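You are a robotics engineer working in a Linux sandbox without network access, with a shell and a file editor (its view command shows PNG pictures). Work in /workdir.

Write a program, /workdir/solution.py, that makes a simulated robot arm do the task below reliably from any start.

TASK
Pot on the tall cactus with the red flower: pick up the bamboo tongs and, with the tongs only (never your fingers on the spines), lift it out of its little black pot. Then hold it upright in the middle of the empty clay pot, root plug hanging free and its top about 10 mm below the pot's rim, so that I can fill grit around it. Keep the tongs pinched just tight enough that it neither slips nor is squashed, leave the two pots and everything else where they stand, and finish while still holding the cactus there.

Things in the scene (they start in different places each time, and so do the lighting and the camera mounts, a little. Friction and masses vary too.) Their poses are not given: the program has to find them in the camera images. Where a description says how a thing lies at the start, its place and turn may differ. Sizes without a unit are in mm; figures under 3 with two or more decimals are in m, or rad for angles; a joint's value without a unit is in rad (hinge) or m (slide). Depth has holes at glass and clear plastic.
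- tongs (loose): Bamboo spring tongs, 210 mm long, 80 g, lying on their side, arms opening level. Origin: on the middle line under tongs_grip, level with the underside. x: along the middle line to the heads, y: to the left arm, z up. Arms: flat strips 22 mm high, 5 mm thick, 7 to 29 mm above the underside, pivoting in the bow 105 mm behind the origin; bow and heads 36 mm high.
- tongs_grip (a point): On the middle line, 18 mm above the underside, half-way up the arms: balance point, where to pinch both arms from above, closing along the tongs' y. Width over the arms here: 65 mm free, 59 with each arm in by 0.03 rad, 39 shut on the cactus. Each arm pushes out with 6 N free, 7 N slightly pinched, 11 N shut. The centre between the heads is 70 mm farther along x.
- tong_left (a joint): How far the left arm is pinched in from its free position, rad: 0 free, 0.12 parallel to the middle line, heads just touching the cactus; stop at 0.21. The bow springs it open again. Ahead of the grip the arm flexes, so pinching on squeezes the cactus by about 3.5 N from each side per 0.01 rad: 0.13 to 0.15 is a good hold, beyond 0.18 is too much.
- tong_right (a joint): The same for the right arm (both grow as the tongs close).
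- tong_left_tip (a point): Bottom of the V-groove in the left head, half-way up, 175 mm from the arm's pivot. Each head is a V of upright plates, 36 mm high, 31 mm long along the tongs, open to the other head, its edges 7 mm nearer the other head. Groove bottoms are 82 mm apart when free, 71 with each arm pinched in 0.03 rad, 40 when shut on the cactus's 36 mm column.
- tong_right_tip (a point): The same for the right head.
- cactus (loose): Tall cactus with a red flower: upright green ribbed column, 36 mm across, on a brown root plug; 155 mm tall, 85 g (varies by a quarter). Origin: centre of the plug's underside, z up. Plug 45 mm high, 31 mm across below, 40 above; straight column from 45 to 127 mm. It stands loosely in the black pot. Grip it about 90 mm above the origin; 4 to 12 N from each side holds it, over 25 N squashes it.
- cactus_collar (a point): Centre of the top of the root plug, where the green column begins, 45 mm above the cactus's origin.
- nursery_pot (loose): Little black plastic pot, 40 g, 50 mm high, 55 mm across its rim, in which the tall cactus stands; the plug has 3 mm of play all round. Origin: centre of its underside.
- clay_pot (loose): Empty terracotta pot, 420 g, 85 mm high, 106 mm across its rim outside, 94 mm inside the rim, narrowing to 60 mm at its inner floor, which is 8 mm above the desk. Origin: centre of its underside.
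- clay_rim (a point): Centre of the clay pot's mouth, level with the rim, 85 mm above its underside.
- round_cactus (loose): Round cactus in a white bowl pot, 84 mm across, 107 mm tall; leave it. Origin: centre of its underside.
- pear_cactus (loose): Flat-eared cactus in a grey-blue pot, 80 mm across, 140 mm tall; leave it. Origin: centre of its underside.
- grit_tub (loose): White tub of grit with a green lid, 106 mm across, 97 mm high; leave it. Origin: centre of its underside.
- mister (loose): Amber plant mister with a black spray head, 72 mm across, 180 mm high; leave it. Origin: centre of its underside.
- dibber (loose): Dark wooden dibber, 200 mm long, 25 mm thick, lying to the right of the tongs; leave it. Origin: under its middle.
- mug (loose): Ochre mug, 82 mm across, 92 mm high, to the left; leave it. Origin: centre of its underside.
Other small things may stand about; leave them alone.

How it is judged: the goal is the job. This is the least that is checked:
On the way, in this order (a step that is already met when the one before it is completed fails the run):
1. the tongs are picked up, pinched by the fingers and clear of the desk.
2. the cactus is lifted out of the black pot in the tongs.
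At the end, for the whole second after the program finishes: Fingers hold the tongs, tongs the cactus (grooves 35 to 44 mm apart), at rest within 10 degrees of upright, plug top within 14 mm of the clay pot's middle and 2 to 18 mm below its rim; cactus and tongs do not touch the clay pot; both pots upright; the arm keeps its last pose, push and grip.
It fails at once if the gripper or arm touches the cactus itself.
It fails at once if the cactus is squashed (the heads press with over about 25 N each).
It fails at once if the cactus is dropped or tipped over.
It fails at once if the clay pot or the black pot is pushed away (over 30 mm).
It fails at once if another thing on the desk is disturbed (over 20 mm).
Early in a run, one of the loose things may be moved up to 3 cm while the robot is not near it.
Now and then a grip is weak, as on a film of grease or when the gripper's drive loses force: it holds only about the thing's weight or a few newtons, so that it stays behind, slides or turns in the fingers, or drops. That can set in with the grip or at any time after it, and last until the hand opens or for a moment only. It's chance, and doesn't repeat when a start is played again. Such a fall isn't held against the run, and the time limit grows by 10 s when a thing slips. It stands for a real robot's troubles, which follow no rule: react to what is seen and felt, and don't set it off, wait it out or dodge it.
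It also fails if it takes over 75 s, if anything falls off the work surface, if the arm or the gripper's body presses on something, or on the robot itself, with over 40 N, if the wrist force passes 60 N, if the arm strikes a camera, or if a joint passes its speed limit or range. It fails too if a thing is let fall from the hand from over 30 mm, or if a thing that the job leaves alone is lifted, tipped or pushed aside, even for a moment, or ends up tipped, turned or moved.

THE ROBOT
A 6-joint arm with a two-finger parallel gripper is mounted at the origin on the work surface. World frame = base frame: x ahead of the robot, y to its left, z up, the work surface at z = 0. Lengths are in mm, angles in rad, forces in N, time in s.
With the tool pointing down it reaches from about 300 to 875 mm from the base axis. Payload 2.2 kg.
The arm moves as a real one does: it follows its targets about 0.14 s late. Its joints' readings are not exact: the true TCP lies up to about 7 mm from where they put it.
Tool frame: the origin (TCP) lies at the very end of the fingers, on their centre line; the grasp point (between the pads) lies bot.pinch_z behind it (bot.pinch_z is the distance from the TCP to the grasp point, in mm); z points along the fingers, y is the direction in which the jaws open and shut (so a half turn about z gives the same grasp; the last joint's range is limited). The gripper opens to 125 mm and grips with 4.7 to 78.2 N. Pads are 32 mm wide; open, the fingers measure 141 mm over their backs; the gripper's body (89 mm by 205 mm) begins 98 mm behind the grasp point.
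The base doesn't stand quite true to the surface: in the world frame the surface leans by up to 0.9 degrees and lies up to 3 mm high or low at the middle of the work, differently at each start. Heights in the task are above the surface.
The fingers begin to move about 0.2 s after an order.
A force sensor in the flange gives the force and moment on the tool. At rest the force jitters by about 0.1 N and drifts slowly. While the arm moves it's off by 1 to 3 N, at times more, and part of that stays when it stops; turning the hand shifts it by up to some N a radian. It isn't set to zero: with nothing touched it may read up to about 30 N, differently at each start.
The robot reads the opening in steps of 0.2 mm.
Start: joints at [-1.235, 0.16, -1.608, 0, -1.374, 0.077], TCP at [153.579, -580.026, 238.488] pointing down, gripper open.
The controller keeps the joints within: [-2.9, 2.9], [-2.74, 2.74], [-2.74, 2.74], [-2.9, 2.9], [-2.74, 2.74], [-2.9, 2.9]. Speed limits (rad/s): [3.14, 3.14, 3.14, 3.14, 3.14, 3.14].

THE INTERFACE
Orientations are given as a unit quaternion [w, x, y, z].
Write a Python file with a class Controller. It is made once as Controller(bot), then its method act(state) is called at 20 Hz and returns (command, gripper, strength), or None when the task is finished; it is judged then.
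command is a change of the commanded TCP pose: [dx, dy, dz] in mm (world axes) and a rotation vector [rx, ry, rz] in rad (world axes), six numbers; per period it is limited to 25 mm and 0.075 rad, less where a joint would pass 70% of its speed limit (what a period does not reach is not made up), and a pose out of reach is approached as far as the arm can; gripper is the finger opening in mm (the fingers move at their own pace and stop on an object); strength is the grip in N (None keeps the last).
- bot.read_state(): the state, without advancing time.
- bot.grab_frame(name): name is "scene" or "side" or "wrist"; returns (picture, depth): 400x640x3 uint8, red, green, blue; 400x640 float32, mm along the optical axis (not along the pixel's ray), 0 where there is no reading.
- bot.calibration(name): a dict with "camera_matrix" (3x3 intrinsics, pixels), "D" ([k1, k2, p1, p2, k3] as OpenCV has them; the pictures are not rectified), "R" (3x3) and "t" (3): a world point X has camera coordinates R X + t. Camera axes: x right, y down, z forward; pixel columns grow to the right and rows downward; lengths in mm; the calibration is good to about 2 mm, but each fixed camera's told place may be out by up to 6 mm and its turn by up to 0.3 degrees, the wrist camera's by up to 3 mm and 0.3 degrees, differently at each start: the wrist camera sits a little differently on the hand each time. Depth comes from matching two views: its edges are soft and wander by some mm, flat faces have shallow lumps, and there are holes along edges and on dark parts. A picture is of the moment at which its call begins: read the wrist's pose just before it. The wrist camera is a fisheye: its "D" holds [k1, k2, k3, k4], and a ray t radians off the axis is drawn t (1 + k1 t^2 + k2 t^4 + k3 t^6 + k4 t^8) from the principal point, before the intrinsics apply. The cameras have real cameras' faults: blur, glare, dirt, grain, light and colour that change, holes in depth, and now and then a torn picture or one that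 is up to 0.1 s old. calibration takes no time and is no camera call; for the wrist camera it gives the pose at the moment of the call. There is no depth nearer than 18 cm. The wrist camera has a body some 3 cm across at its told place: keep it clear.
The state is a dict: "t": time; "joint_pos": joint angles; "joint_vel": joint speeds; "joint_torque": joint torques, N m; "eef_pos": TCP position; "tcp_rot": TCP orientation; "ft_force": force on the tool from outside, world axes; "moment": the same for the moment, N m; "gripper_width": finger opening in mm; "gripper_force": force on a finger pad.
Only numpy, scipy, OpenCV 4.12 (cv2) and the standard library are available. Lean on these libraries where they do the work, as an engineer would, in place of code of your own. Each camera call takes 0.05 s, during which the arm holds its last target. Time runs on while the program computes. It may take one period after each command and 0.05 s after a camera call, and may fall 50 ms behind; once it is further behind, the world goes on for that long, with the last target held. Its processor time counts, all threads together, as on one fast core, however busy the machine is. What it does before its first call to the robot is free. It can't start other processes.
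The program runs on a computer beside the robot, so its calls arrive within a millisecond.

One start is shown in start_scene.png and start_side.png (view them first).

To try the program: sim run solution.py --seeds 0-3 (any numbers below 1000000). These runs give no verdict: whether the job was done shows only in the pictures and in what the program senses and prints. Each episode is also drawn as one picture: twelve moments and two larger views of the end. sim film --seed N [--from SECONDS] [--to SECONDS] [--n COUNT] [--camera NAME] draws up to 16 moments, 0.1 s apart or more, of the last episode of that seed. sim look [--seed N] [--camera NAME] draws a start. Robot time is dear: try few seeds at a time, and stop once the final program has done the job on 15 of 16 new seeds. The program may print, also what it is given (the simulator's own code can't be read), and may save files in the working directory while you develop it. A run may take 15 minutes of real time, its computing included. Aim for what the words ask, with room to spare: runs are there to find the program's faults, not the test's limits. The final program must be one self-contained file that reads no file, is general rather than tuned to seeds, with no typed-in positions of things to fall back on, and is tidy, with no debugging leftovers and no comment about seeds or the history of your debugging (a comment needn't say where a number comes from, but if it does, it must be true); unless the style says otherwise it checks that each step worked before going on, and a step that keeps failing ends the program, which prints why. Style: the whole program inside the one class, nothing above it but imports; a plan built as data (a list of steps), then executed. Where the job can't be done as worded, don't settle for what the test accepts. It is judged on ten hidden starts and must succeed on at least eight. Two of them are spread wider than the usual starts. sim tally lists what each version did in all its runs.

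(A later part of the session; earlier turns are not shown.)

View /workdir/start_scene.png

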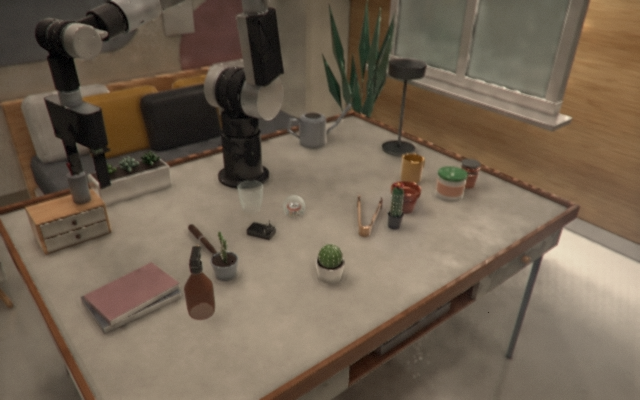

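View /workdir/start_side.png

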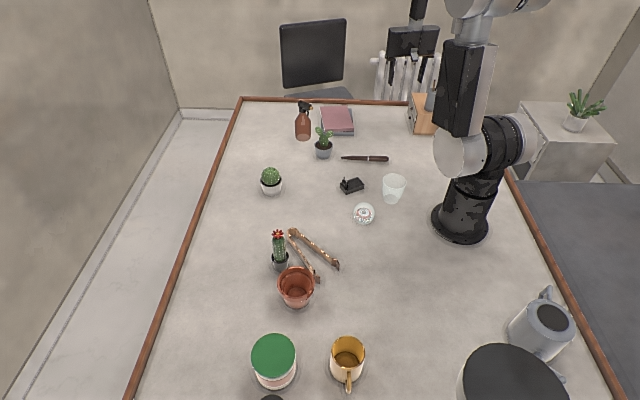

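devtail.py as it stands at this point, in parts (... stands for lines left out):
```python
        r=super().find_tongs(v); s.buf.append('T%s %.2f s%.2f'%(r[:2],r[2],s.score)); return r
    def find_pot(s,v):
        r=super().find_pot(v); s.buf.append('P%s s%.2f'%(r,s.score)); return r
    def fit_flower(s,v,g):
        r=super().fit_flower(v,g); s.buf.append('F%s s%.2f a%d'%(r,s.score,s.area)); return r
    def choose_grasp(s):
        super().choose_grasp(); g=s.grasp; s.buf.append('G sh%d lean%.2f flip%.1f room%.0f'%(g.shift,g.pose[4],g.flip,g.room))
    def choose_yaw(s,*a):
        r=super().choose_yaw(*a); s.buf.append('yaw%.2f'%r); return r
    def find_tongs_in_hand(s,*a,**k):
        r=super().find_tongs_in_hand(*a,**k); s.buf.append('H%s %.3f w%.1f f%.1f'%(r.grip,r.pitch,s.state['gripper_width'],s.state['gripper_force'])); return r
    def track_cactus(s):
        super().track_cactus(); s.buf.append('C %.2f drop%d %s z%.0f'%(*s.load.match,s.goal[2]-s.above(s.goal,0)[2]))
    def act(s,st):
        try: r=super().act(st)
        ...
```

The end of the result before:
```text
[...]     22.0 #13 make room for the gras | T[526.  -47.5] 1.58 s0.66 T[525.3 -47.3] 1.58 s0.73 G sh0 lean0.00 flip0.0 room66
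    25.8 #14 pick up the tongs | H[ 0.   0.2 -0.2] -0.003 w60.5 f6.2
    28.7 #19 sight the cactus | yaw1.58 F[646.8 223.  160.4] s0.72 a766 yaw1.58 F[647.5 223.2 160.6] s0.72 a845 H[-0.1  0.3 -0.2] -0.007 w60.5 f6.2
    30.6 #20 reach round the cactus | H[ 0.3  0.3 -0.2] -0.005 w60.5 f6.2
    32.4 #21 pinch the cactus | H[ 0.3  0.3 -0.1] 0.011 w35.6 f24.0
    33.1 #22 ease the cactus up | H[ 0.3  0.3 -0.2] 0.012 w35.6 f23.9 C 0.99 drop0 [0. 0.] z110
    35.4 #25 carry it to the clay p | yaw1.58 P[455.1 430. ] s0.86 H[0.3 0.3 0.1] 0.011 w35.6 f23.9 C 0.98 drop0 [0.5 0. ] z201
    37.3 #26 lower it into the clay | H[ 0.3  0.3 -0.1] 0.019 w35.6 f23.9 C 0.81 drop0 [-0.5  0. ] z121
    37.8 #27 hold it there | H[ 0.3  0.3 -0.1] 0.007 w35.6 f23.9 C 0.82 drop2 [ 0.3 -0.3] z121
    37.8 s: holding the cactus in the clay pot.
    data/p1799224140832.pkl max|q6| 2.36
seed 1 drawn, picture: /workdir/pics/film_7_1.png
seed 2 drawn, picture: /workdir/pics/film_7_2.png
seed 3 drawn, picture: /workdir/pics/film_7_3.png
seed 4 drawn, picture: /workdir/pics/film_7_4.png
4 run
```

View /workdir/pics/film_7_1.png

View /workdir/pics/film_7_4.png

```bash
cd /workdir; cat > ends.py <<'E'
from lib import *
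o=[]
for f in sorted(glob.glob('data/p*'))[-int(sys.argv[1]):]:
    rec,log=load(f); st=rec[-1]['st']; R=Rot.from_quat(st['tcp_rot'],scalar_first=True)
    X=st['eef_pos']+R.apply([60,0,0]); col=[]
    for r in rec[-2:]:
        u,v=proj(r,X[None])[0]; col.append(cv2.resize(cv2.getRectSubPix(r['im'],(80,80),(float(u),float(v)))[...,::-1],(320,320),interpolation=cv2.INTER_CUBIC))
    col.append(cv2.resize(rec[-3]['im'][110:230,275:395,::-1],(320,320),interpolation=cv2.INTER_CUBIC))
    im=np.vstack(col); cv2.putText(im,f[-10:-4],(3,18),0,.6,(255,0,0),2); o.append(im)
while len(o)>6 and len(o)%6: o.append(o[0]*0)
cv2.imwrite('m.png',np.vstack([np.hstack(o[i:i+6]) for i in range(0,len(o),6)]))
E
python3 ends.py 4
```

View /workdir/m.png

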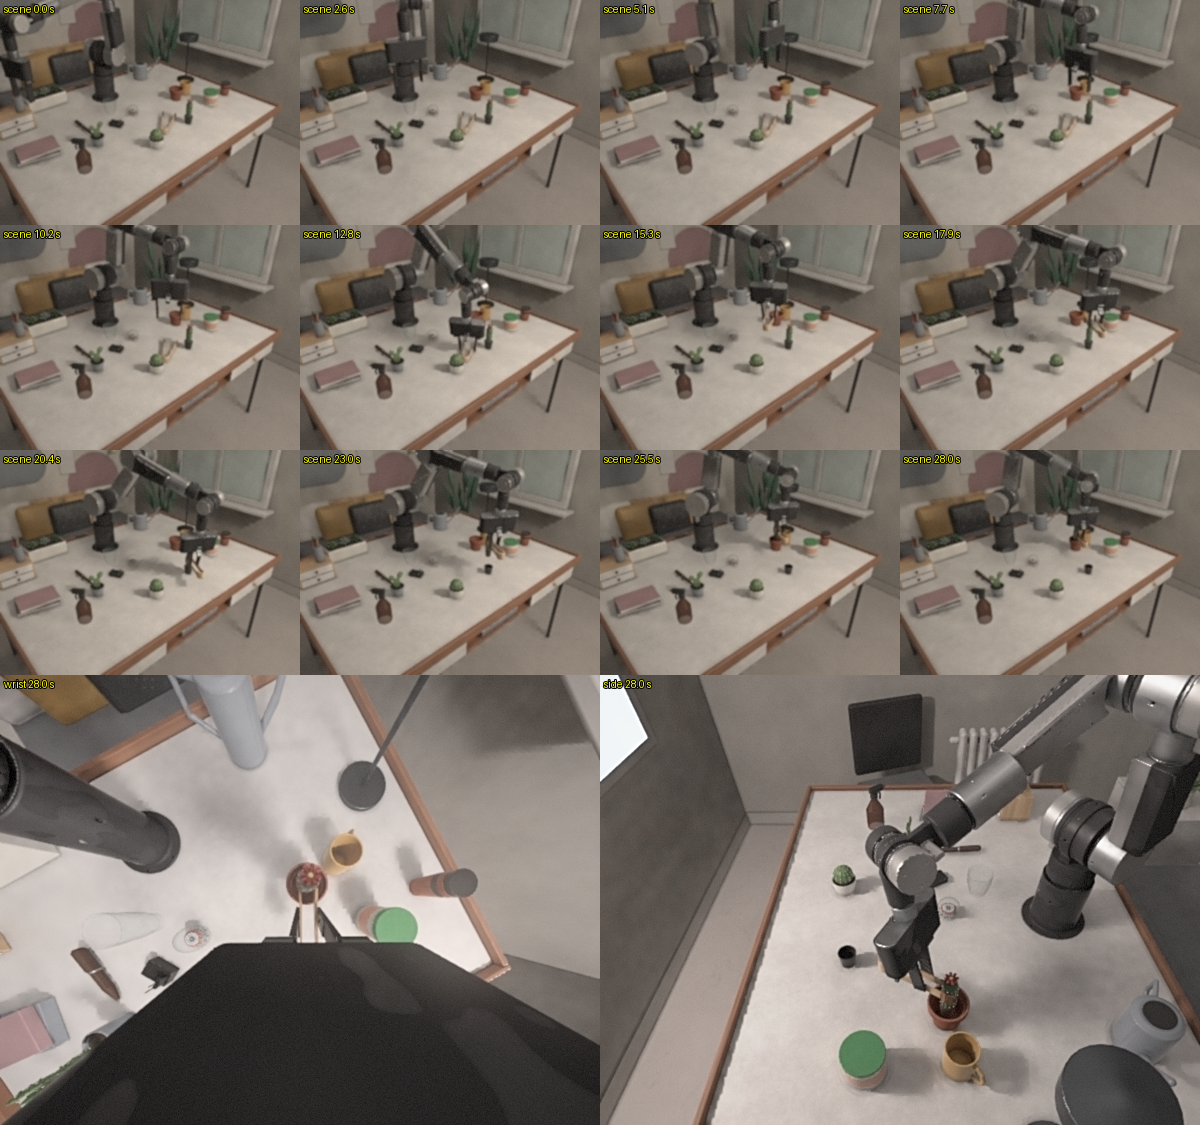

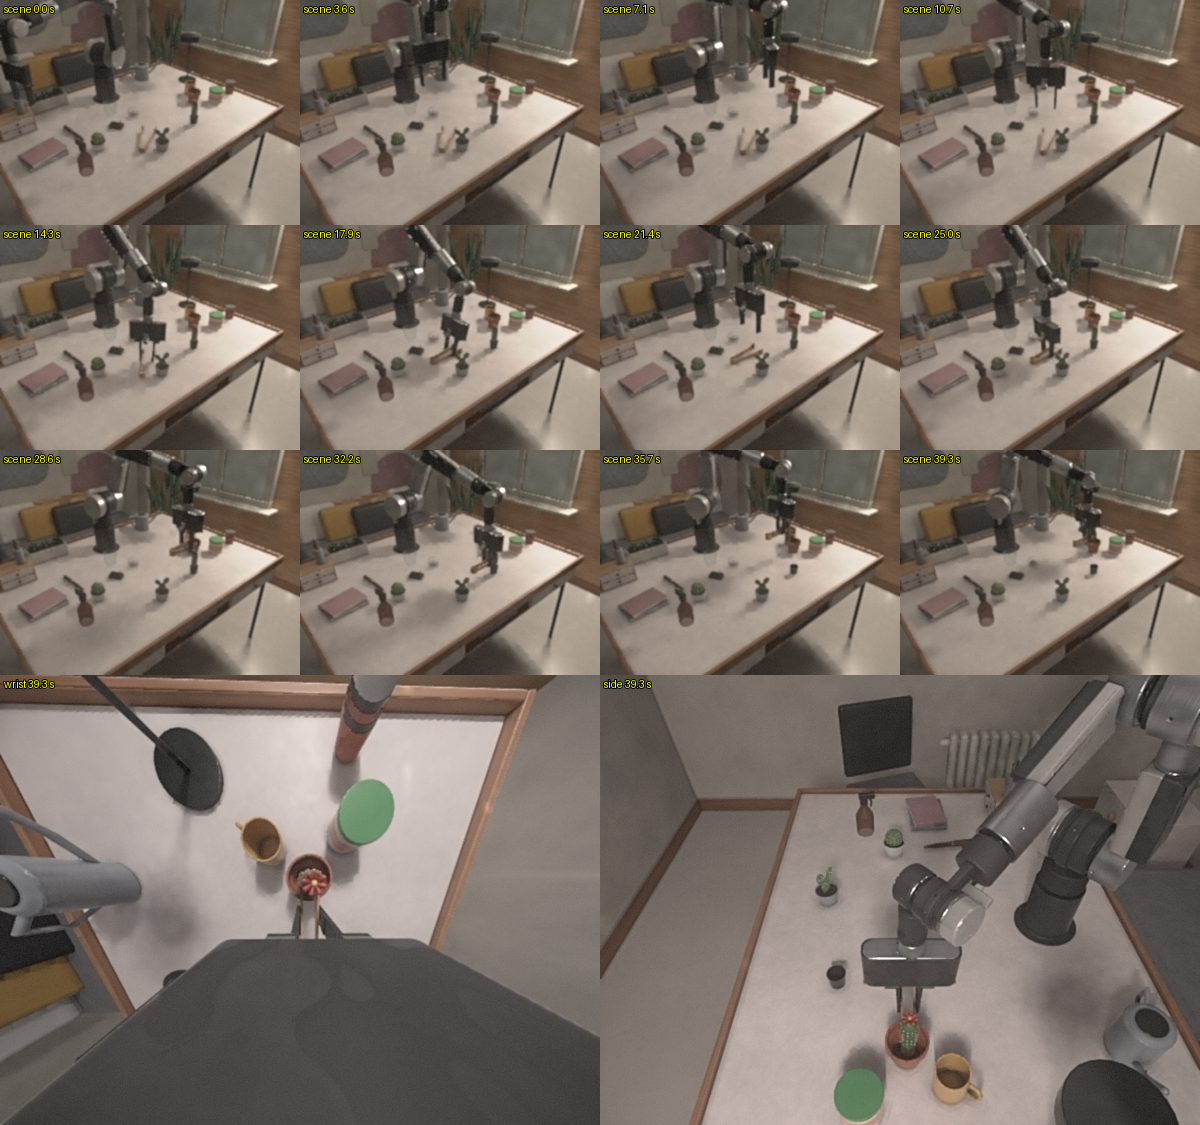

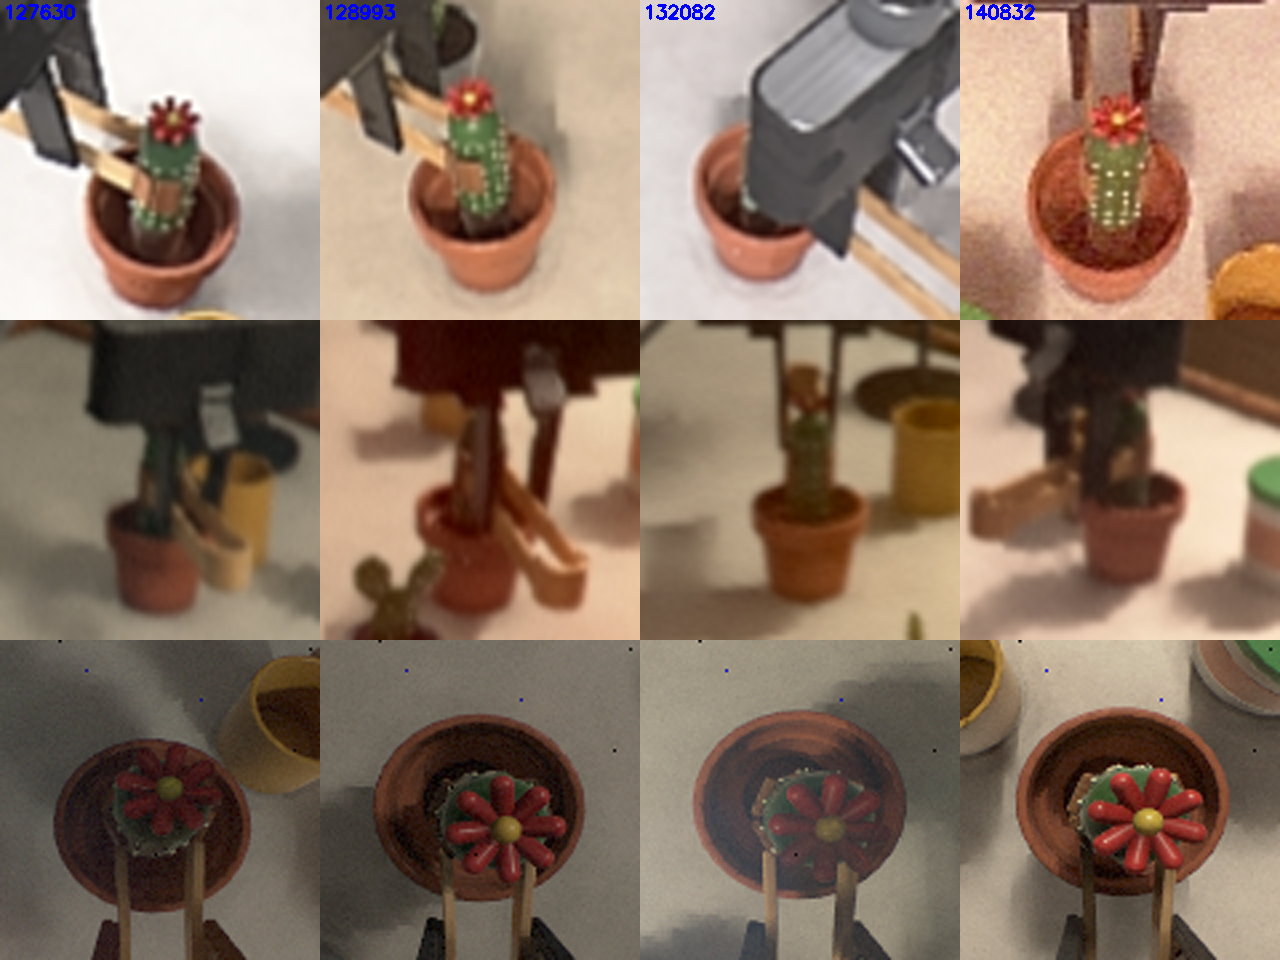

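```bash
cd /workdir; cat > replay.py <<'E'
from off import *
def replay(f,hook=None,cls=Controller):
    """re-run the controller against the recorded frames/states"""
    rec,log=load(f); W=[r for r in rec if r['name']=='wrist']
    class RB:
        pinch_z=11.5; i=0
        def calibration(s,n): return W[min(s.i,len(W)-1)]['cal']
        def read_state(s): return W[min(s.i,len(W)-1)]['st'] if s.started else log[0]
        def grab_frame(s,n): s.i+=1; return W[s.i-1]['im'],W[s.i-1]['d']
    b=RB(); b.started=False; c=cls(b); b.started=True
    if hook: hook(c)
    for st in log:
        if c.act(st) is None: break
    return c
def draw(c):
    dm=cv2.applyColorMap(np.clip(c.heights/180*255,0,255).astype(np.uint8),cv2.COLORMAP_TURBO);dm[(c.heights==0)&~c.seen_desk]=0;return dm[::-1,::-1]
if __name__=='__main__':
    o=[]
    for i in sys.argv[1:]:
        row=[]
        def hook(c):
            f=c.choose_yaw
            def g(*a): row.append(draw(c)); return f(*a)
            c.choose_yaw=g
        c=replay(int(i),hook); o.append(np.hstack([row[0],draw(c)]))
    cv2.imwrite('m.png',cv2.resize(np.vstack(o),None,fx=2.5,fy=2.5,interpolation=0))
E
python3 replay.py -4 -3 -2 -1
```

View /workdir/m.png

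```text
26.5 s: holding the cactus in the clay pot.
28.6 s: holding the cactus in the clay pot.
31.8 s: holding the cactus in the clay pot.
37.8 s: holding the cactus in the clay pot.
```

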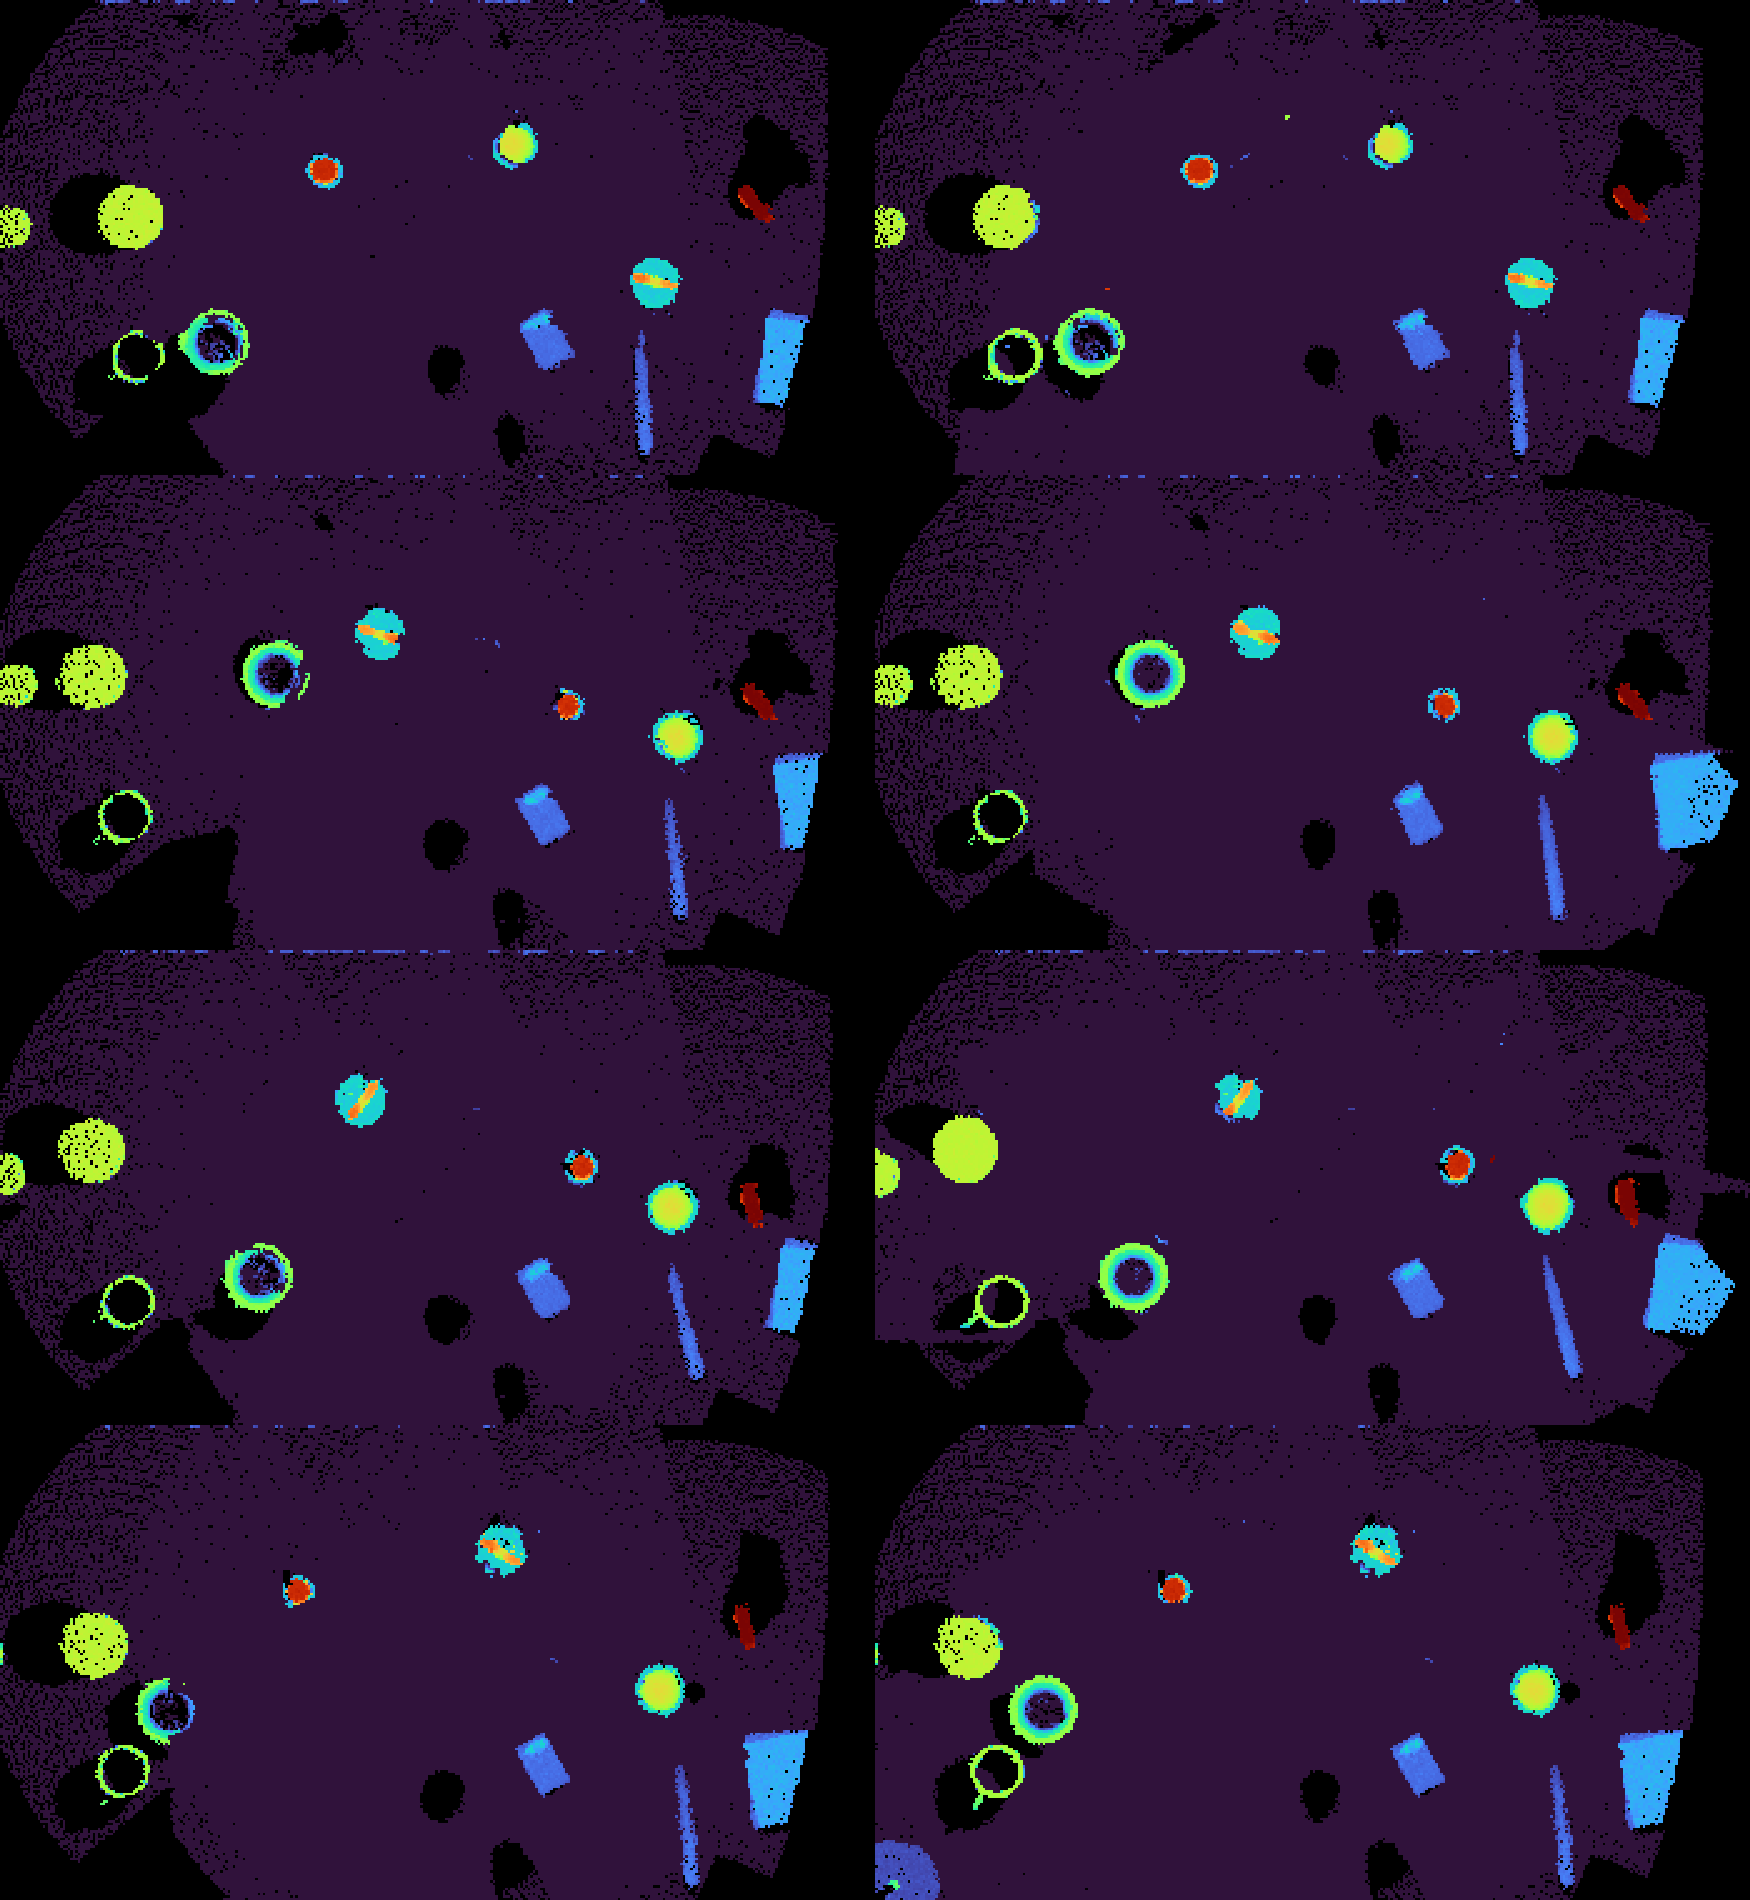

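```bash
cd /workdir; python3 - <<'E'
import re
s=open('solution.py').read()
def rep(a,b):
    global s
    assert s.count(a)==1,(s.count(a),a); s=s.replace(a,b)
def func(name,new):
    global s
    m=re.search(r'    def %s\(.*?(?=\n    (?:def |@|# ---))'%name,s,re.S); assert m,name
    s=s[:m.start()]+new.strip('\n')+'\n'+s[m.end():] if new else s[:m.start()]+s[m.end()+1:]
s=re.sub(r'\n +self\.(score|area|load\.match) = .*','',s)
rep('''            ("carry it to the clay pot", self.carry_to_pot, self.track_cactus, "carry it to the clay pot"),''',
    '''            ("carry it to the clay pot", self.carry_to_pot, self.locate_pot, "carry it to the clay pot"),''')
rep('''        self.tongs = None   ''','''        self.views = []
        self.tongs = None   ''')
func('survey','''
    def survey(self):
        """Looks at the desk from four places on an arc round the base."""
        self.opening = self.FULL_OPENING
        yield from self.rise(self.SURVEY_HEIGHT - 30)
        azimuths = np.linspace(-0.85, 0.55, 4) + 0.1 * self.attempt
        self.views = []
        for azimuth in azimuths if self.goal[1] < 0 else azimuths[::-1]:
            xy = (480 + [0, -60, 60][self.attempt]) * self.heading(azimuth)
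            yield from self.move([*xy, self.SURVEY_HEIGHT, azimuth + 0.1, 0])
            self.views.append(self.look())
''')
rep("    BUMP_FORCE = 12.0\n","    BUMP_FORCE = 12.0\n    FULL_OPENING = 125.0\n")
rep("    CARRY_PINCH = 0.035\n","""    CACTUS_FORCE = 15.0      # a finger force below this is the tongs' spring alone
    TONGS_FORCE = 1.0        # and below this the fingers are empty
    CARRY_PINCH = 0.035      # each arm's pinch while the tongs are held open
""")
func('free_hand','''
    def free_hand(self):
        """Stands the cactus in a pot and lays the tongs on the desk, as far as they are still held."""
        if self.held is None:
            return
        self.least_force = 0.0
        yield from self.wait(0.3)
        if self.load is not None:
            yield from self.set_cactus_down()
        if np.linalg.norm(self.goal[:3] - self.held.taken_at[:3]) < 25:
            yield from self.move(self.held.taken_at, speed=80, guarded=True)
        else:
            yield from self.rise(self.TRAVEL_HEIGHT, speed=200)
            self.tongs = self.goal[[0, 1, 3]]
            if self.state["gripper_force"] > self.TONGS_FORCE:
                yield from self.lay_tongs_down()
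        yield from self.let_go()
''')
rep('''        if self.state["gripper_force"] > 1.0:
            raise''','''        if self.state["gripper_force"] > self.TONGS_FORCE:
            raise''')
func('sight_tongs','''
    def sight_tongs(self):
        """Looks from beside the tongs, which shows their neighbours too, and then from above them."""
        yield from self.rise(self.TRAVEL_HEIGHT)
        self.opening = self.FULL_OPENING
        twist = np.clip(self.wrap(self.tongs[2] - self.base_angle(self.tongs)), -2.6, 2.6)
        for offset in ([-25, -70], [0, 0]):
            xy = self.within_reach(self.tongs[:2] + self.turned(offset, self.base_angle(self.tongs) + twist))
            yield from self.move([*self.above(xy, self.TRAVEL_HEIGHT), self.base_angle(xy) + twist, 0])
            views = [self.look(), self.look()]
            self.tongs = self.find_tongs(views)
            self.update_map(views)
''')
rep('''                    yaw = self.wrist_yaw(xy, self.tongs[2] + flip)
                    skew = abs(self.wrap(yaw - self.tongs[2] - flip))
                    if skew > 0.05:
                        continue
                    pose = np.r_[xy, self.GRIP_HEIGHT + 13 * abs(np.sin(lean)), yaw, lean]
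''','''                    twist = self.wrap(self.tongs[2] + flip - self.base_angle(xy))
                    if abs(twist) + 0.3 * abs(lean) > self.WRIST_LIMIT:
                        continue
                    pose = np.r_[xy, self.lowest_grasp(lean), self.base_angle(xy) + twist, lean]
''')
rep('''            yield from self.lay_tongs_down()
            yield from self.sight_tongs()''','''            yield from self.lay_tongs_down()
            yield from self.let_go()
            yield from self.sight_tongs()''')
rep("self.held = SimpleNamespace(grip=self.pitched(grip, -low[4]), pitch=-low[4])","self.held = SimpleNamespace(grip=self.pitched(grip, -low[4]), pitch=-low[4], taken_at=low)")
rep("self.least_force = 1.0","self.least_force = self.TONGS_FORCE")
rep("self.least_force = 15.0","self.least_force = self.CACTUS_FORCE")
func('check_tongs_steady','''
    def check_tongs_steady(self):
        grip, pitch = self.held.grip, self.held.pitch
        if not any(self.measure_tongs(self.look(), heads_visible=True) for _ in range(self.TRIES)):
            raise self.GripFailure("the tongs are not to be seen between the fingers")
        slid, turned = np.linalg.norm(self.held.grip - grip), abs(self.held.pitch - pitch)
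        if slid > 8 or turned > 0.1 or self.held.grip[2] < -10:
            raise self.GripFailure(f"the tongs slid {slid:.0f} mm and turned {turned:.2f} rad in the fingers")
''')
func('lay_tongs_down','''
    def lay_tongs_down(self):
        """Lays the tongs on bare desk, square to the arm, where they are easy to take again."""
        xy = self.clear_place()
        side = np.copysign(np.pi / 2, self.wrap(self.goal[3] - self.base_angle(self.goal)))
        yaw = self.base_angle(xy) + side
        yield from self.move(self.pose_for(self.held.grip, self.above(xy, self.TRAVEL_HEIGHT), yaw), speed=350)
        view = self.look()
        if self.grasp.usable:
            self.measure_tongs(view, heads_visible=False)
        low = self.pose_for(self.held.grip, self.above(xy, self.GRIP_HEIGHT + 1.5), yaw)
        low[2] = max(low[2], self.above(xy, self.lowest_grasp(low[4]))[2])
        yield from self.move(low + [0, 0, 45, 0, 0], speed=300, guarded=True, settle=False)
        yield from self.move(low, speed=90, guarded=True)
        self.tongs = np.r_[xy, yaw + self.grasp.flip]
''')
func('sight_cactus','''
    def sight_cactus(self):
        """Looks at the flower from just behind the heads, then from nearly over it."""
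        yield from self.rise(self.TRAVEL_HEIGHT)
        views = []
        for offset in ([-50, [-10, -45, 15][self.attempt]], [-12, 0]):
            yaw = self.choose_yaw(self.flower[:2], self.cactus_grip_height())
            target = self.above(self.flower[:2] + self.turned(offset, yaw), self.TRAVEL_HEIGHT)
            yield from self.move(self.pose_for(self.groove(), target, yaw))
            views += [self.look(), self.look()]
            self.flower = self.find_flower(views)
            self.update_map(views[-2:])
        if self.flower[2] < self.CACTUS_HEIGHT - 4:
            raise self.Failure("the cactus is not standing upright")
''')
rep("clear_of_stand=False, top=None)","clear_of_stand=False, offset=np.zeros(3))")
rep('''        self.held = self.find_tongs_in_hand(view, heads_visible=False)
        self.load.rise = self.flower[2] - self.cactus_grip_height()
''','''        self.measure_tongs(view, heads_visible=False)
        groove = view.origin + view.rotation.apply(self.groove())
        self.load.above_groove = self.above(groove, self.flower[2])[2] - groove[2]
''')
rep("        self.load.offset = np.zeros(3)\n        self.least","        self.least")
rep("self.load.rise]","self.load.above_groove]")
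func('carry_to_pot','''
    def carry_to_pot(self):
        """Stops just short of the pot, where the cactus does not hide the rim."""
        final_height = self.RIM_HEIGHT - self.COLLAR_DEPTH + self.CACTUS_GRIP - self.COLLAR_HEIGHT
        yaw = self.choose_yaw(self.pot, final_height)
        back, aside = [(80, -10), (100, -40), (110, 15)][self.attempt]
        back += min(220 * max(self.held.pitch, 0), 60)
        yield from self.carry(self.pot + self.turned([-back, aside], yaw), yaw)

    def locate_pot(self):
        views = [self.track_cactus(), self.look()]
        self.pot = self.find_pot(views)
        self.update_map(views)
''')
rep('''    def carry(self, xy, yaw, settle=True):
''','''    def carry(self, xy, yaw, settle=True):
        """Takes the cactus over xy, just high enough to clear the clay pot and all that is on the way."""
''')
func('lower_into_pot','''
    def lower_into_pot(self):
        yield from self.carry(self.pot, self.goal[3], settle=False)
        yield from self.move(self.pose_in_pot(self.RIM_HEIGHT - self.COLLAR_DEPTH), speed=130, guarded=True)
''')
func('hold_in_pot','''
    def hold_in_pot(self):
        """Corrects for what the last look showed and lets the arm come to rest."""
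        wanted = self.pose_in_pot(self.RIM_HEIGHT - self.COLLAR_DEPTH)
        yield from self.move(wanted, speed=60, guarded=True)
        yield from self.trim(1.5)
''')
rep('''        if self.state["gripper_force"] < 15:''','''        if self.state["gripper_force"] < self.CACTUS_FORCE:''')
func('set_cactus_down','''
    def set_cactus_down(self):
        """Puts the cactus back where it stood or, once clear of that, on the clay pot's floor."""
        if self.state["gripper_force"] < self.CACTUS_FORCE:
            self.flower[:2] = self.goal[:2] + self.HEAD_X * self.heading(self.goal[3])
        elif self.load.clear_of_stand:
            standing = self.POT_FLOOR + self.COLLAR_HEIGHT + 1
            if np.linalg.norm(self.pose_in_pot(standing)[:2] - self.goal[:2]) > 25:
                yield from self.carry(self.pot, self.goal[3], settle=False)
            low = self.pose_in_pot(standing)
            low[2] = max(low[2], self.above(self.pot, self.RIM_HEIGHT + self.lowest_grasp(low[4]) - 3)[2])
            yield from self.move(low, speed=100, guarded=True)
            self.flower = np.r_[self.pot, self.POT_FLOOR + self.CACTUS_HEIGHT]
        else:
            yield from self.move(self.load.stand, speed=60, guarded=True)
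        self.load = None
        yield from self.jaws(self.tongs_width(self.grasp.shift, self.CARRY_PINCH), speed=30)
''')
rep('''    def groove(self):
''','''    def lowest_grasp(self, lean):
        """Height of the grasp point that keeps the corners of leaning fingers about 6 mm off the desk."""
        return self.GRIP_HEIGHT + 13 * abs(np.sin(lean))

    def groove(self):
        """The centre between the heads, in the hand's frame."""
''')
rep('''    def find_tongs_in_hand(self, view, heads_visible):
        """The arms' top edges give pitch and height; the heads, when not hidden, give the rest."""''','''    def measure_tongs(self, view, heads_visible):
        """Updates the tongs' place in the hand and tells whether they were seen there.

        The arms' top edges give pitch and height; the heads, when not hidden, give the rest.
        """''')
rep('''            raise self.GripFailure("the tongs are not to be seen between the fingers")
        slope''','''            return False
        slope''')
rep("        return SimpleNamespace(grip=self.pitched(grip, pitch), pitch=pitch)\n","        self.held.grip, self.held.pitch = self.pitched(grip, pitch), pitch\n        return True\n")
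func('track_cactus','''
    def track_cactus(self):
        """Updates the cactus's place in the hand from a new view, which it returns."""
        for _ in range(self.TRIES):
            view = self.look()
            tongs_seen = self.measure_tongs(view, heads_visible=False)
            if self.measure_flower(view) or tongs_seen:
                break
        else:
            raise self.GripFailure("neither the tongs nor the flower are where the hand held them")
        self.load.top = self.expected_top() + self.load.offset
        if abs(self.held.pitch) > 0.6:
            raise self.GripFailure(f"the tongs have turned {self.held.pitch:.2f} rad in the fingers")
        return view

    def measure_flower(self, view):
        """Updates how far the flower has left its place over the groove and tells whether it was seen.

        It is matched to its portrait on planes ever farther from the camera: its size tells its drop.
        """
        expected, camera = self.expected_top(), view.camera_in_hand
        radius = len(self.load.portrait) // 2
        mask = cv2.circle(np.zeros(self.load.portrait.shape, np.uint8), (radius, radius), radius, 1, -1)
        matches = {}
        for drop in range(-6, 31, 2):
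            centre = expected + (expected - camera) * drop / (camera[2] - expected[2])
            scores = cv2.matchTemplate(self.redness_patch(view, centre, 34), self.load.portrait,
                                       cv2.TM_CCOEFF_NORMED, mask=mask)
            _, score, _, (column, row) = cv2.minMaxLoc(np.nan_to_num(scores, posinf=0, neginf=0))
            shift = (np.array([row, column]) - len(scores) // 2) * self.PATCH_PIXEL
            matches[drop] = score - 0.004 * (drop != 0), centre + np.r_[shift, 0] - expected
        score, offset = max(matches.values(), key=lambda match: match[0])
        if score < 0.6:
            return False
        self.load.offset = offset if np.linalg.norm(offset) > 4.5 else np.zeros(3)
        return True
''')
rep("    CELL = 4.0\n","    CELL = 4.0\n")
rep("    # Height map over","    PATCH_PIXEL = 0.5\n\n    # Height map over")
func('redness_patch','''
    def redness_patch(self, view, centre, radius):
        """The picture's redness on a square across the hand, round a point of the hand's frame."""
        span = np.linspace(-radius, radius, round(2 * radius / self.PATCH_PIXEL) + 1)
        plane = np.dstack(np.meshgrid(span, span, [0.0], indexing="ij")).reshape(-1, 3) + centre
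        pixels, _ = self.project(view, view.rotation.apply(plane) + view.origin)
        patch = cv2.remap(view.redness_picture, pixels.reshape(len(span), len(span), 2), None, cv2.INTER_LINEAR)
        return cv2.GaussianBlur(patch, (0, 0), 1.2)
''')
func('update_map','''
    def update_map(self, views):
        """Forgets the tops that a view sees straight through and adds what it shows, other than the tongs."""
        for view in views:
            cells, tops = self.tops(self.heights > 0)
            if len(tops):
                tops[:, 2] += tops[:, :2] @ view.desk[:2] + view.desk[2] - 3
                pixels, depths = self.project(view, tops)
                nearest = cv2.remap(cv2.erode(view.depth, np.ones((2, 2))), pixels[None], None, cv2.INTER_NEAREST)[0]
                self.heights[tuple(cells[(depths > 50) & (nearest > depths + 10)].T)] = 0
            points = view.points
            points = points[cKDTree(points).query(points, k=4, distance_upper_bound=8)[0][:, -1] < 8]
            np.maximum.at(self.heights, self.cells(points), points[:, 2])
            self.seen_desk[self.cells(view.bare)] = True
        if self.held is None:
            cells, tops = self.tops((self.heights > 0) & (self.heights < 45))
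            self.heights[tuple(cells[self.outline_gap(tops[:, :2], self.tongs) < 12].T)] = 0
        _, labels, stats, _ = cv2.connectedComponentsWithStats((self.heights > 0).astype(np.uint8))
        self.heights[stats[labels, cv2.CC_STAT_AREA] < 6] = 0

    def tops(self, mask):
        cells = np.argwhere(mask)
        return cells, np.c_[self.MAP_ORIGIN + (cells + 0.5) * self.CELL, self.heights[mask]]
''')
rep('''        cells = np.argwhere(self.heights > 0)
        tops = np.c_[self.MAP_ORIGIN + (cells + 0.5) * self.CELL, self.heights[tuple(cells.T)]]
''','''        _, tops = self.tops(self.heights > 0)
''')
rep("tops[(np.hypot(*(tops[:, :2] - without).T) > 42)]","tops[np.hypot(*(tops[:, :2] - without).T) > 42]")
rep('''        obstacles = obstacles[np.hypot(*(obstacles[:, :2] - xy).T) > (68 if np.linalg.norm(xy - self.pot) < 50 else 0)]
''','''        if np.linalg.norm(xy - self.pot) < self.RIM_RADIUS:
            obstacles = obstacles[np.hypot(*(obstacles[:, :2] - self.pot).T) > self.RIM_RADIUS + 18]
''')
rep("places = [pose[:2], pose[:2] - 110 * self.heading(yaw)]","places = [pose[:2], pose[:2] - 130 * self.heading(yaw)]")
rep("abs(yaw - self.base_angle(p)) < 2.7 for","abs(yaw - self.base_angle(p)) < 2.65 for")
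rep('''        points[:, 2] -= basis @ self.desk
''','''        halo = np.zeros(depth.shape, np.uint8)
        halo[valid] = own
        own = cv2.dilate(halo, np.ones((5, 5)))[valid] > 0
        points[:, 2] -= basis @ self.desk
''')
rep("redness_picture=redness, lens=lens,","redness_picture=redness, depth=depth, desk=self.desk, lens=lens,\n           ")
rep('''    @staticmethod
    def merge(views):''','''    @staticmethod
    def project(view, points):
        """Pixels and depths of world points in a view."""
        seen = points @ view.lens["R"].T + view.lens["t"]
        flat = seen[:, :2] / np.maximum(seen[:, 2:], 1.0)
        pixels = cv2.fisheye.distortPoints(flat[None], view.lens["camera_matrix"], view.lens["D"])
        return pixels[0].astype(np.float32), seen[:, 2]

    @staticmethod
    def merge(views):''')
func('find_flower','''
    def find_flower(self, views):
        """The flower is the one red thing that reaches the tall cactus's height and no higher."""
        points, redness = self.merge(views)
        level = np.abs(points[:, 2] - self.CACTUS_HEIGHT) < 17
        disc = np.linalg.norm(self.kernel_cells(20), axis=2) <= 20
        petals = self.occupancy(points[level & (redness > 0.1)])
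        taller = self.occupancy(points[points[:, 2] > self.CACTUS_HEIGHT + 17])
        score, xy = self.best_cell(self.share(petals - taller, disc))
        if score < 0.25:
            raise self.Failure("no upright cactus with a red flower is to be seen")
        crown = points[level & (np.hypot(*(points[:, :2] - xy).T) < 28)]
        top = np.percentile(crown[:, 2], 90)
        hull = cv2.moments(cv2.convexHull(crown[crown[:, 2] > top - 10, :2].astype(np.float32)))
        if hull["m00"] < 400:
            raise self.Failure("too little of the flower is seen")
        return np.array([hull["m10"] / hull["m00"], hull["m01"] / hull["m00"], top])
''')
func('fit_flower','')
rep('''        if settle:
            yield from self.wait(0.3)

    def rise''','''        if settle:
            yield from self.wait(0.3)
            if not guarded:
                yield from self.trim(3.0)

    def rise''')
rep('''        if np.linalg.norm(error[:3]) > tolerance:
            for _ in range(3):
                yield from self.send(error / 3)
''','''        size = max(np.linalg.norm(error[:3]), 150 * np.linalg.norm(error[3:]))
        if size > tolerance:
            periods = 3 + int(size / 5)
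            for _ in range(periods):
                yield from self.send(error / periods)
            yield from self.wait(0.3)
''')
func('wrist_yaw','')
open('solution.py','w').write(s)

d=open('devtail.py').read()
d=d.replace('''    def fit_flower(s,v,g):
        r=super().fit_flower(v,g); s.buf.append('F%s s%.2f a%d'%(r,s.score,s.area)); return r''','''    def find_flower(s,v):
        r=super().find_flower(v); s.buf.append('F%s s%.2f a%d'%(r,s.score,s.area)); return r''')
d=d.replace('''    def find_tongs_in_hand(s,*a,**k):
        r=super().find_tongs_in_hand(*a,**k); s.buf.append('H%s %.3f w%.1f f%.1f'%(r.grip,r.pitch,''','''    def measure_tongs(s,*a,**k):
        r=super().measure_tongs(*a,**k); s.buf.append(('' if r else 'UNSEEN ')+'H%s %.3f w%.1f f%.1f'%(s.held.grip,s.held.pitch,''')
d=d.replace('''    def track_cactus(s):
        super().track_cactus(); s.buf.append('C %.2f drop%d %s z%.0f'%(*s.load.match,s.goal[2]-s.above(s.goal,0)[2]))''','''    def measure_flower(s,v):
        r=super().measure_flower(v); s.buf.append('C %.2f %s z%.0f'%(*s.match,s.goal[2]-s.above(s.goal,0)[2])); return r''')
open('devtail.py','w').write(d)
open('mk.py','w').write('''import re,sys
s=open('solution.py').read()
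s=re.sub(r'( +)(if score < 0.6:)',r'\\1self.match=score,offset\\n\\1\\2',s)
s=re.sub(r'( +)(if score < 0.[2345])',r'\\1self.score=score\\n\\1\\2',s)
s=re.sub(r'( +)(if hull)',r'\\1self.area=hull["m00"]\\n\\1\\2',s)
open('dev.py','w').write(s+open('devtail.py').read()+''.join(open(f).read() for f in sys.argv[1:]))
''')
E
cat > touch.py <<'E'

Dev=Controller
class Controller(Dev):
    def execute(s,plan):
        yield from super().execute(plan)
        g=s.goal.copy()
        for d in (14,17,19,20,21,22,23,24,25,26):
            yield from s.move(g-[0,0,d,0,0],speed=15,guarded=True)
            F=[]
            for k in range(4):
                yield from s.wait(.05); F.append(np.r_[s.state['ft_force'][2],np.linalg.norm(s.state['moment'][:2])*100])
            s.buf=[]; s.track_cactus(); print(d,'%.2f %.2f'%tuple(np.mean(F,0)),*s.buf)
E
python3 mk.py touch.py; sim run dev.py --seeds 13,20
```

```text
seed 13: ran (54.88 s, 3.08 s of it while the program computed)
  peaks (forces smoothed over 0.04 s; joint_speed as a share of its limit): {'wrist_N': 8.93, 'joint_speed': 0.59}
  printed:
    6.1 #4 survey the desk | T[ 587.8 -143.6] 2.76 s0.67 F[623.1  43.1 159.9] s0.70 a903 P[707.9 -49.8] s0.77
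    6.1 #4 free the hand | 
    10.4 #8 sight the tongs | T[ 588.9 -139.3] 2.77 s0.78 T[ 588.5 -139.2] 2.77 s0.74 G sh0 lean0.00 flip3.1 room28
    28.8 #13 make room for the gras | T[ 561.8 -191.2] 1.31 s0.80 T[ 561.  -190.8] 1.31 s0.82 G sh0 lean0.00 flip0.0 room82
    32.6 #14 pick up the tongs | H[-1.4 -0.9  0.8] -0.015 w60.5 f6.2
    35.5 #19 sight the cactus | yaw0.86 F[624.8  43.4 160.4] s0.74 a800 yaw0.86 F[625.2  43.1 160.3] s0.78 a849 H[-1.6 -0.9  0.7] -0.016 w60.5 f6.2
    37.4 #20 reach round the cactus | H[-1.4 -1.   0.7] -0.014 w60.5 f6.2
    39.2 #21 pinch the cactus | H[-1.4 -1.   1.1] 0.001 w35.9 f23.5
    40.0 #22 ease the cactus up | H[-1.4 -1.   0.8] 0.001 w35.9 f23.3 C 0.99 [0. 0. 0.] z109
    42.0 #24 carry it to the clay p | yaw0.86 H[-1.4 -1.   0.9] 0.002 w35.9 f23.3 C 0.99 [0. 0. 0.] z206 P[710.3 -48.6] s0.87
    44.0 #25 lower it into the clay | H[-1.4 -1.   0.9] -0.001 w35.9 f23.3 C 0.87 [0.5 0.  0. ] z119
    44.5 #26 hold it there | H[-1.4 -1.   0.8] 0.002 w35.9 f23.3 C 0.88 [0. 0. 0.] z119
    44.5 s: holding the cactus in the clay pot.
    14 5.12 25.24 H[-1.4 -1.   0.8] 0.002 w35.9 f23.3 C 0.86 [0. 0. 0.] z105
    17 4.68 24.15 H[-1.4 -1.   0.8] -0.000 w35.9 f23.3 C 0.84 [0. 0. 0.] z102
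    19 5.16 24.99 H[-1.4 -1.   0.8] 0.007 w35.9 f23.3 C 0.84 [0. 0. 0.] z100
    20 7.61 29.28 H[-1.4 -1.   0.9] -0.006 w35.9 f23.1 C 0.86 [0.5 0.  0. ] z99
    21 9.86 16.25 H[-1.4 -1.   0.9] -0.015 w35.9 f23.2 C 0.84 [1. 0. 0.] z98
    22 9.40 6.92 H[-1.4 -1.   1. ] -0.010 w35.9 f23.2 C 0.85 [ 0.5 -0.5  0. ] z97
    23 9.45 7.13 H[-1.4 -1.   0.9] -0.018 w35.9 f23.1 C 0.85 [ 1.  -0.5  0. ] z96
    24 12.13 26.56 H[-1.4 -1.   1.1] -0.013 w35.9 f23.1 C 0.85 [1.  0.1 4. ] z95
    25 14.49 46.27 H[-1.4 -1.   1.1] -0.024 w35.9 f23.0 C 0.84 [1.5 0.  0. ] z94
    26 15.83 55.28 H[-1.4 -1.   1.3] -0.030 w35.9 f22.7 C 0.85 [1.  0.6 4. ] z93
    data/p1799224383800.pkl max|q6| 2.60
seed 20: ran (48.57 s, 3.07 s of it while the program computed)
  peaks (forces smoothed over 0.04 s; joint_speed as a share of its limit): {'wrist_N': 7.88, 'joint_speed': 0.66}
  printed:
    6.1 #4 survey the desk | T[ 493.9 -140.4] 1.95 s0.77 F[ 439.5 -261.5  160.5] s0.65 a736 P[ 642.3 -233.6] s0.88
    6.1 #4 free the hand | 
    9.8 #8 sight the tongs | T[ 495.  -167.2] 1.95 s0.71 T[ 494.1 -166.5] 1.95 s0.81 G sh0 lean0.26 flip0.0 room31
    21.7 #13 make room for the gras | T[491.  -94.5] 1.48 s0.80 T[490.3 -94.3] 1.48 s0.76 G sh0 lean0.00 flip0.0 room57
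    25.5 #14 pick up the tongs | H[-0.6  0.4  1.2] 0.009 w60.5 f6.2
    28.7 #19 sight the cactus | yaw1.48 F[ 440.6 -261.4  160.4] s0.73 a833 yaw1.48 F[ 440.8 -261.5  160.4] s0.78 a850 H[-0.6  0.4  1.1] 0.006 w60.5 f6.2
    30.6 #20 reach round the cactus | H[-0.6  0.3  1.1] 0.008 w60.5 f6.2
    32.4 #21 pinch the cactus | H[-0.6  0.3  1.2] 0.011 w35.9 f23.6
    33.1 #22 ease the cactus up | H[-0.6  0.3  1.2] 0.012 w35.9 f23.4 C 0.98 [0. 0. 0.] z109
    35.6 #24 carry it to the clay p | yaw1.48 H[-0.6  0.3  1.2] 0.017 w35.9 f23.4 C 0.98 [0. 0. 0.] z225 P[ 643.7 -237. ] s0.89
    37.6 #25 lower it into the clay | H[-0.6  0.3  1.2] 0.015 w35.9 f23.4 C 0.81 [0. 0. 0.] z120
    38.1 #26 hold it there | H[-0.6  0.3  1.2] 0.017 w35.9 f23.4 C 0.82 [-0.5  0.   0. ] z120
    38.1 s: holding the cactus in the clay pot.
    14 0.53 22.70 H[-0.6  0.3  1.1] 0.016 w35.9 f23.4 C 0.80 [0. 0. 0.] z106
    17 1.25 24.39 H[-0.6  0.3  1.1] 0.015 w35.9 f23.4 C 0.80 [0. 0. 0.] z103
    19 0.34 23.01 H[-0.6  0.3  1.1] 0.014 w35.9 f23.4 C 0.80 [0. 0. 0.] z101
    20 2.24 27.49 H[-0.6  0.3  1.2] 0.009 w35.9 f23.1 C 0.78 [0.5 0.  0. ] z100
    21 4.24 34.31 H[-0.6  0.3  1.3] 0.011 w35.9 f23.1 C 0.78 [ 0.  -0.5  0. ] z99
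    22 3.43 41.01 H[-0.6  0.3  1.2] 0.008 w35.9 f23.2 C 0.80 [ 0.5 -0.5  0. ] z98
    23 4.36 37.77 H[-0.6  0.3  1.2] 0.008 w35.9 f23.1 C 0.79 [ 0.  -0.5  0. ] z97
    24 4.81 39.45 H[-0.6  0.3  1.2] 0.007 w35.9 f23.1 C 0.78 [ 0.  -0.5  0. ] z96
    25 8.28 15.54 H[-0.6  0.3  1.3] 0.004 w35.9 f22.9 C 0.80 [ 0.7 -0.7  2. ] z95
    26 10.74 4.91 H[-0.6  0.3  1.3] 0.003 w35.9 f23.0 C 0.80 [ 0.4 -0.4  4. ] z94
    data/p1799224379037.pkl max|q6| 2.14
seed 13 drawn, picture: /workdir/pics/film_9_13.png
seed 20 drawn, picture: /workdir/pics/film_9_20.png
2 run
```

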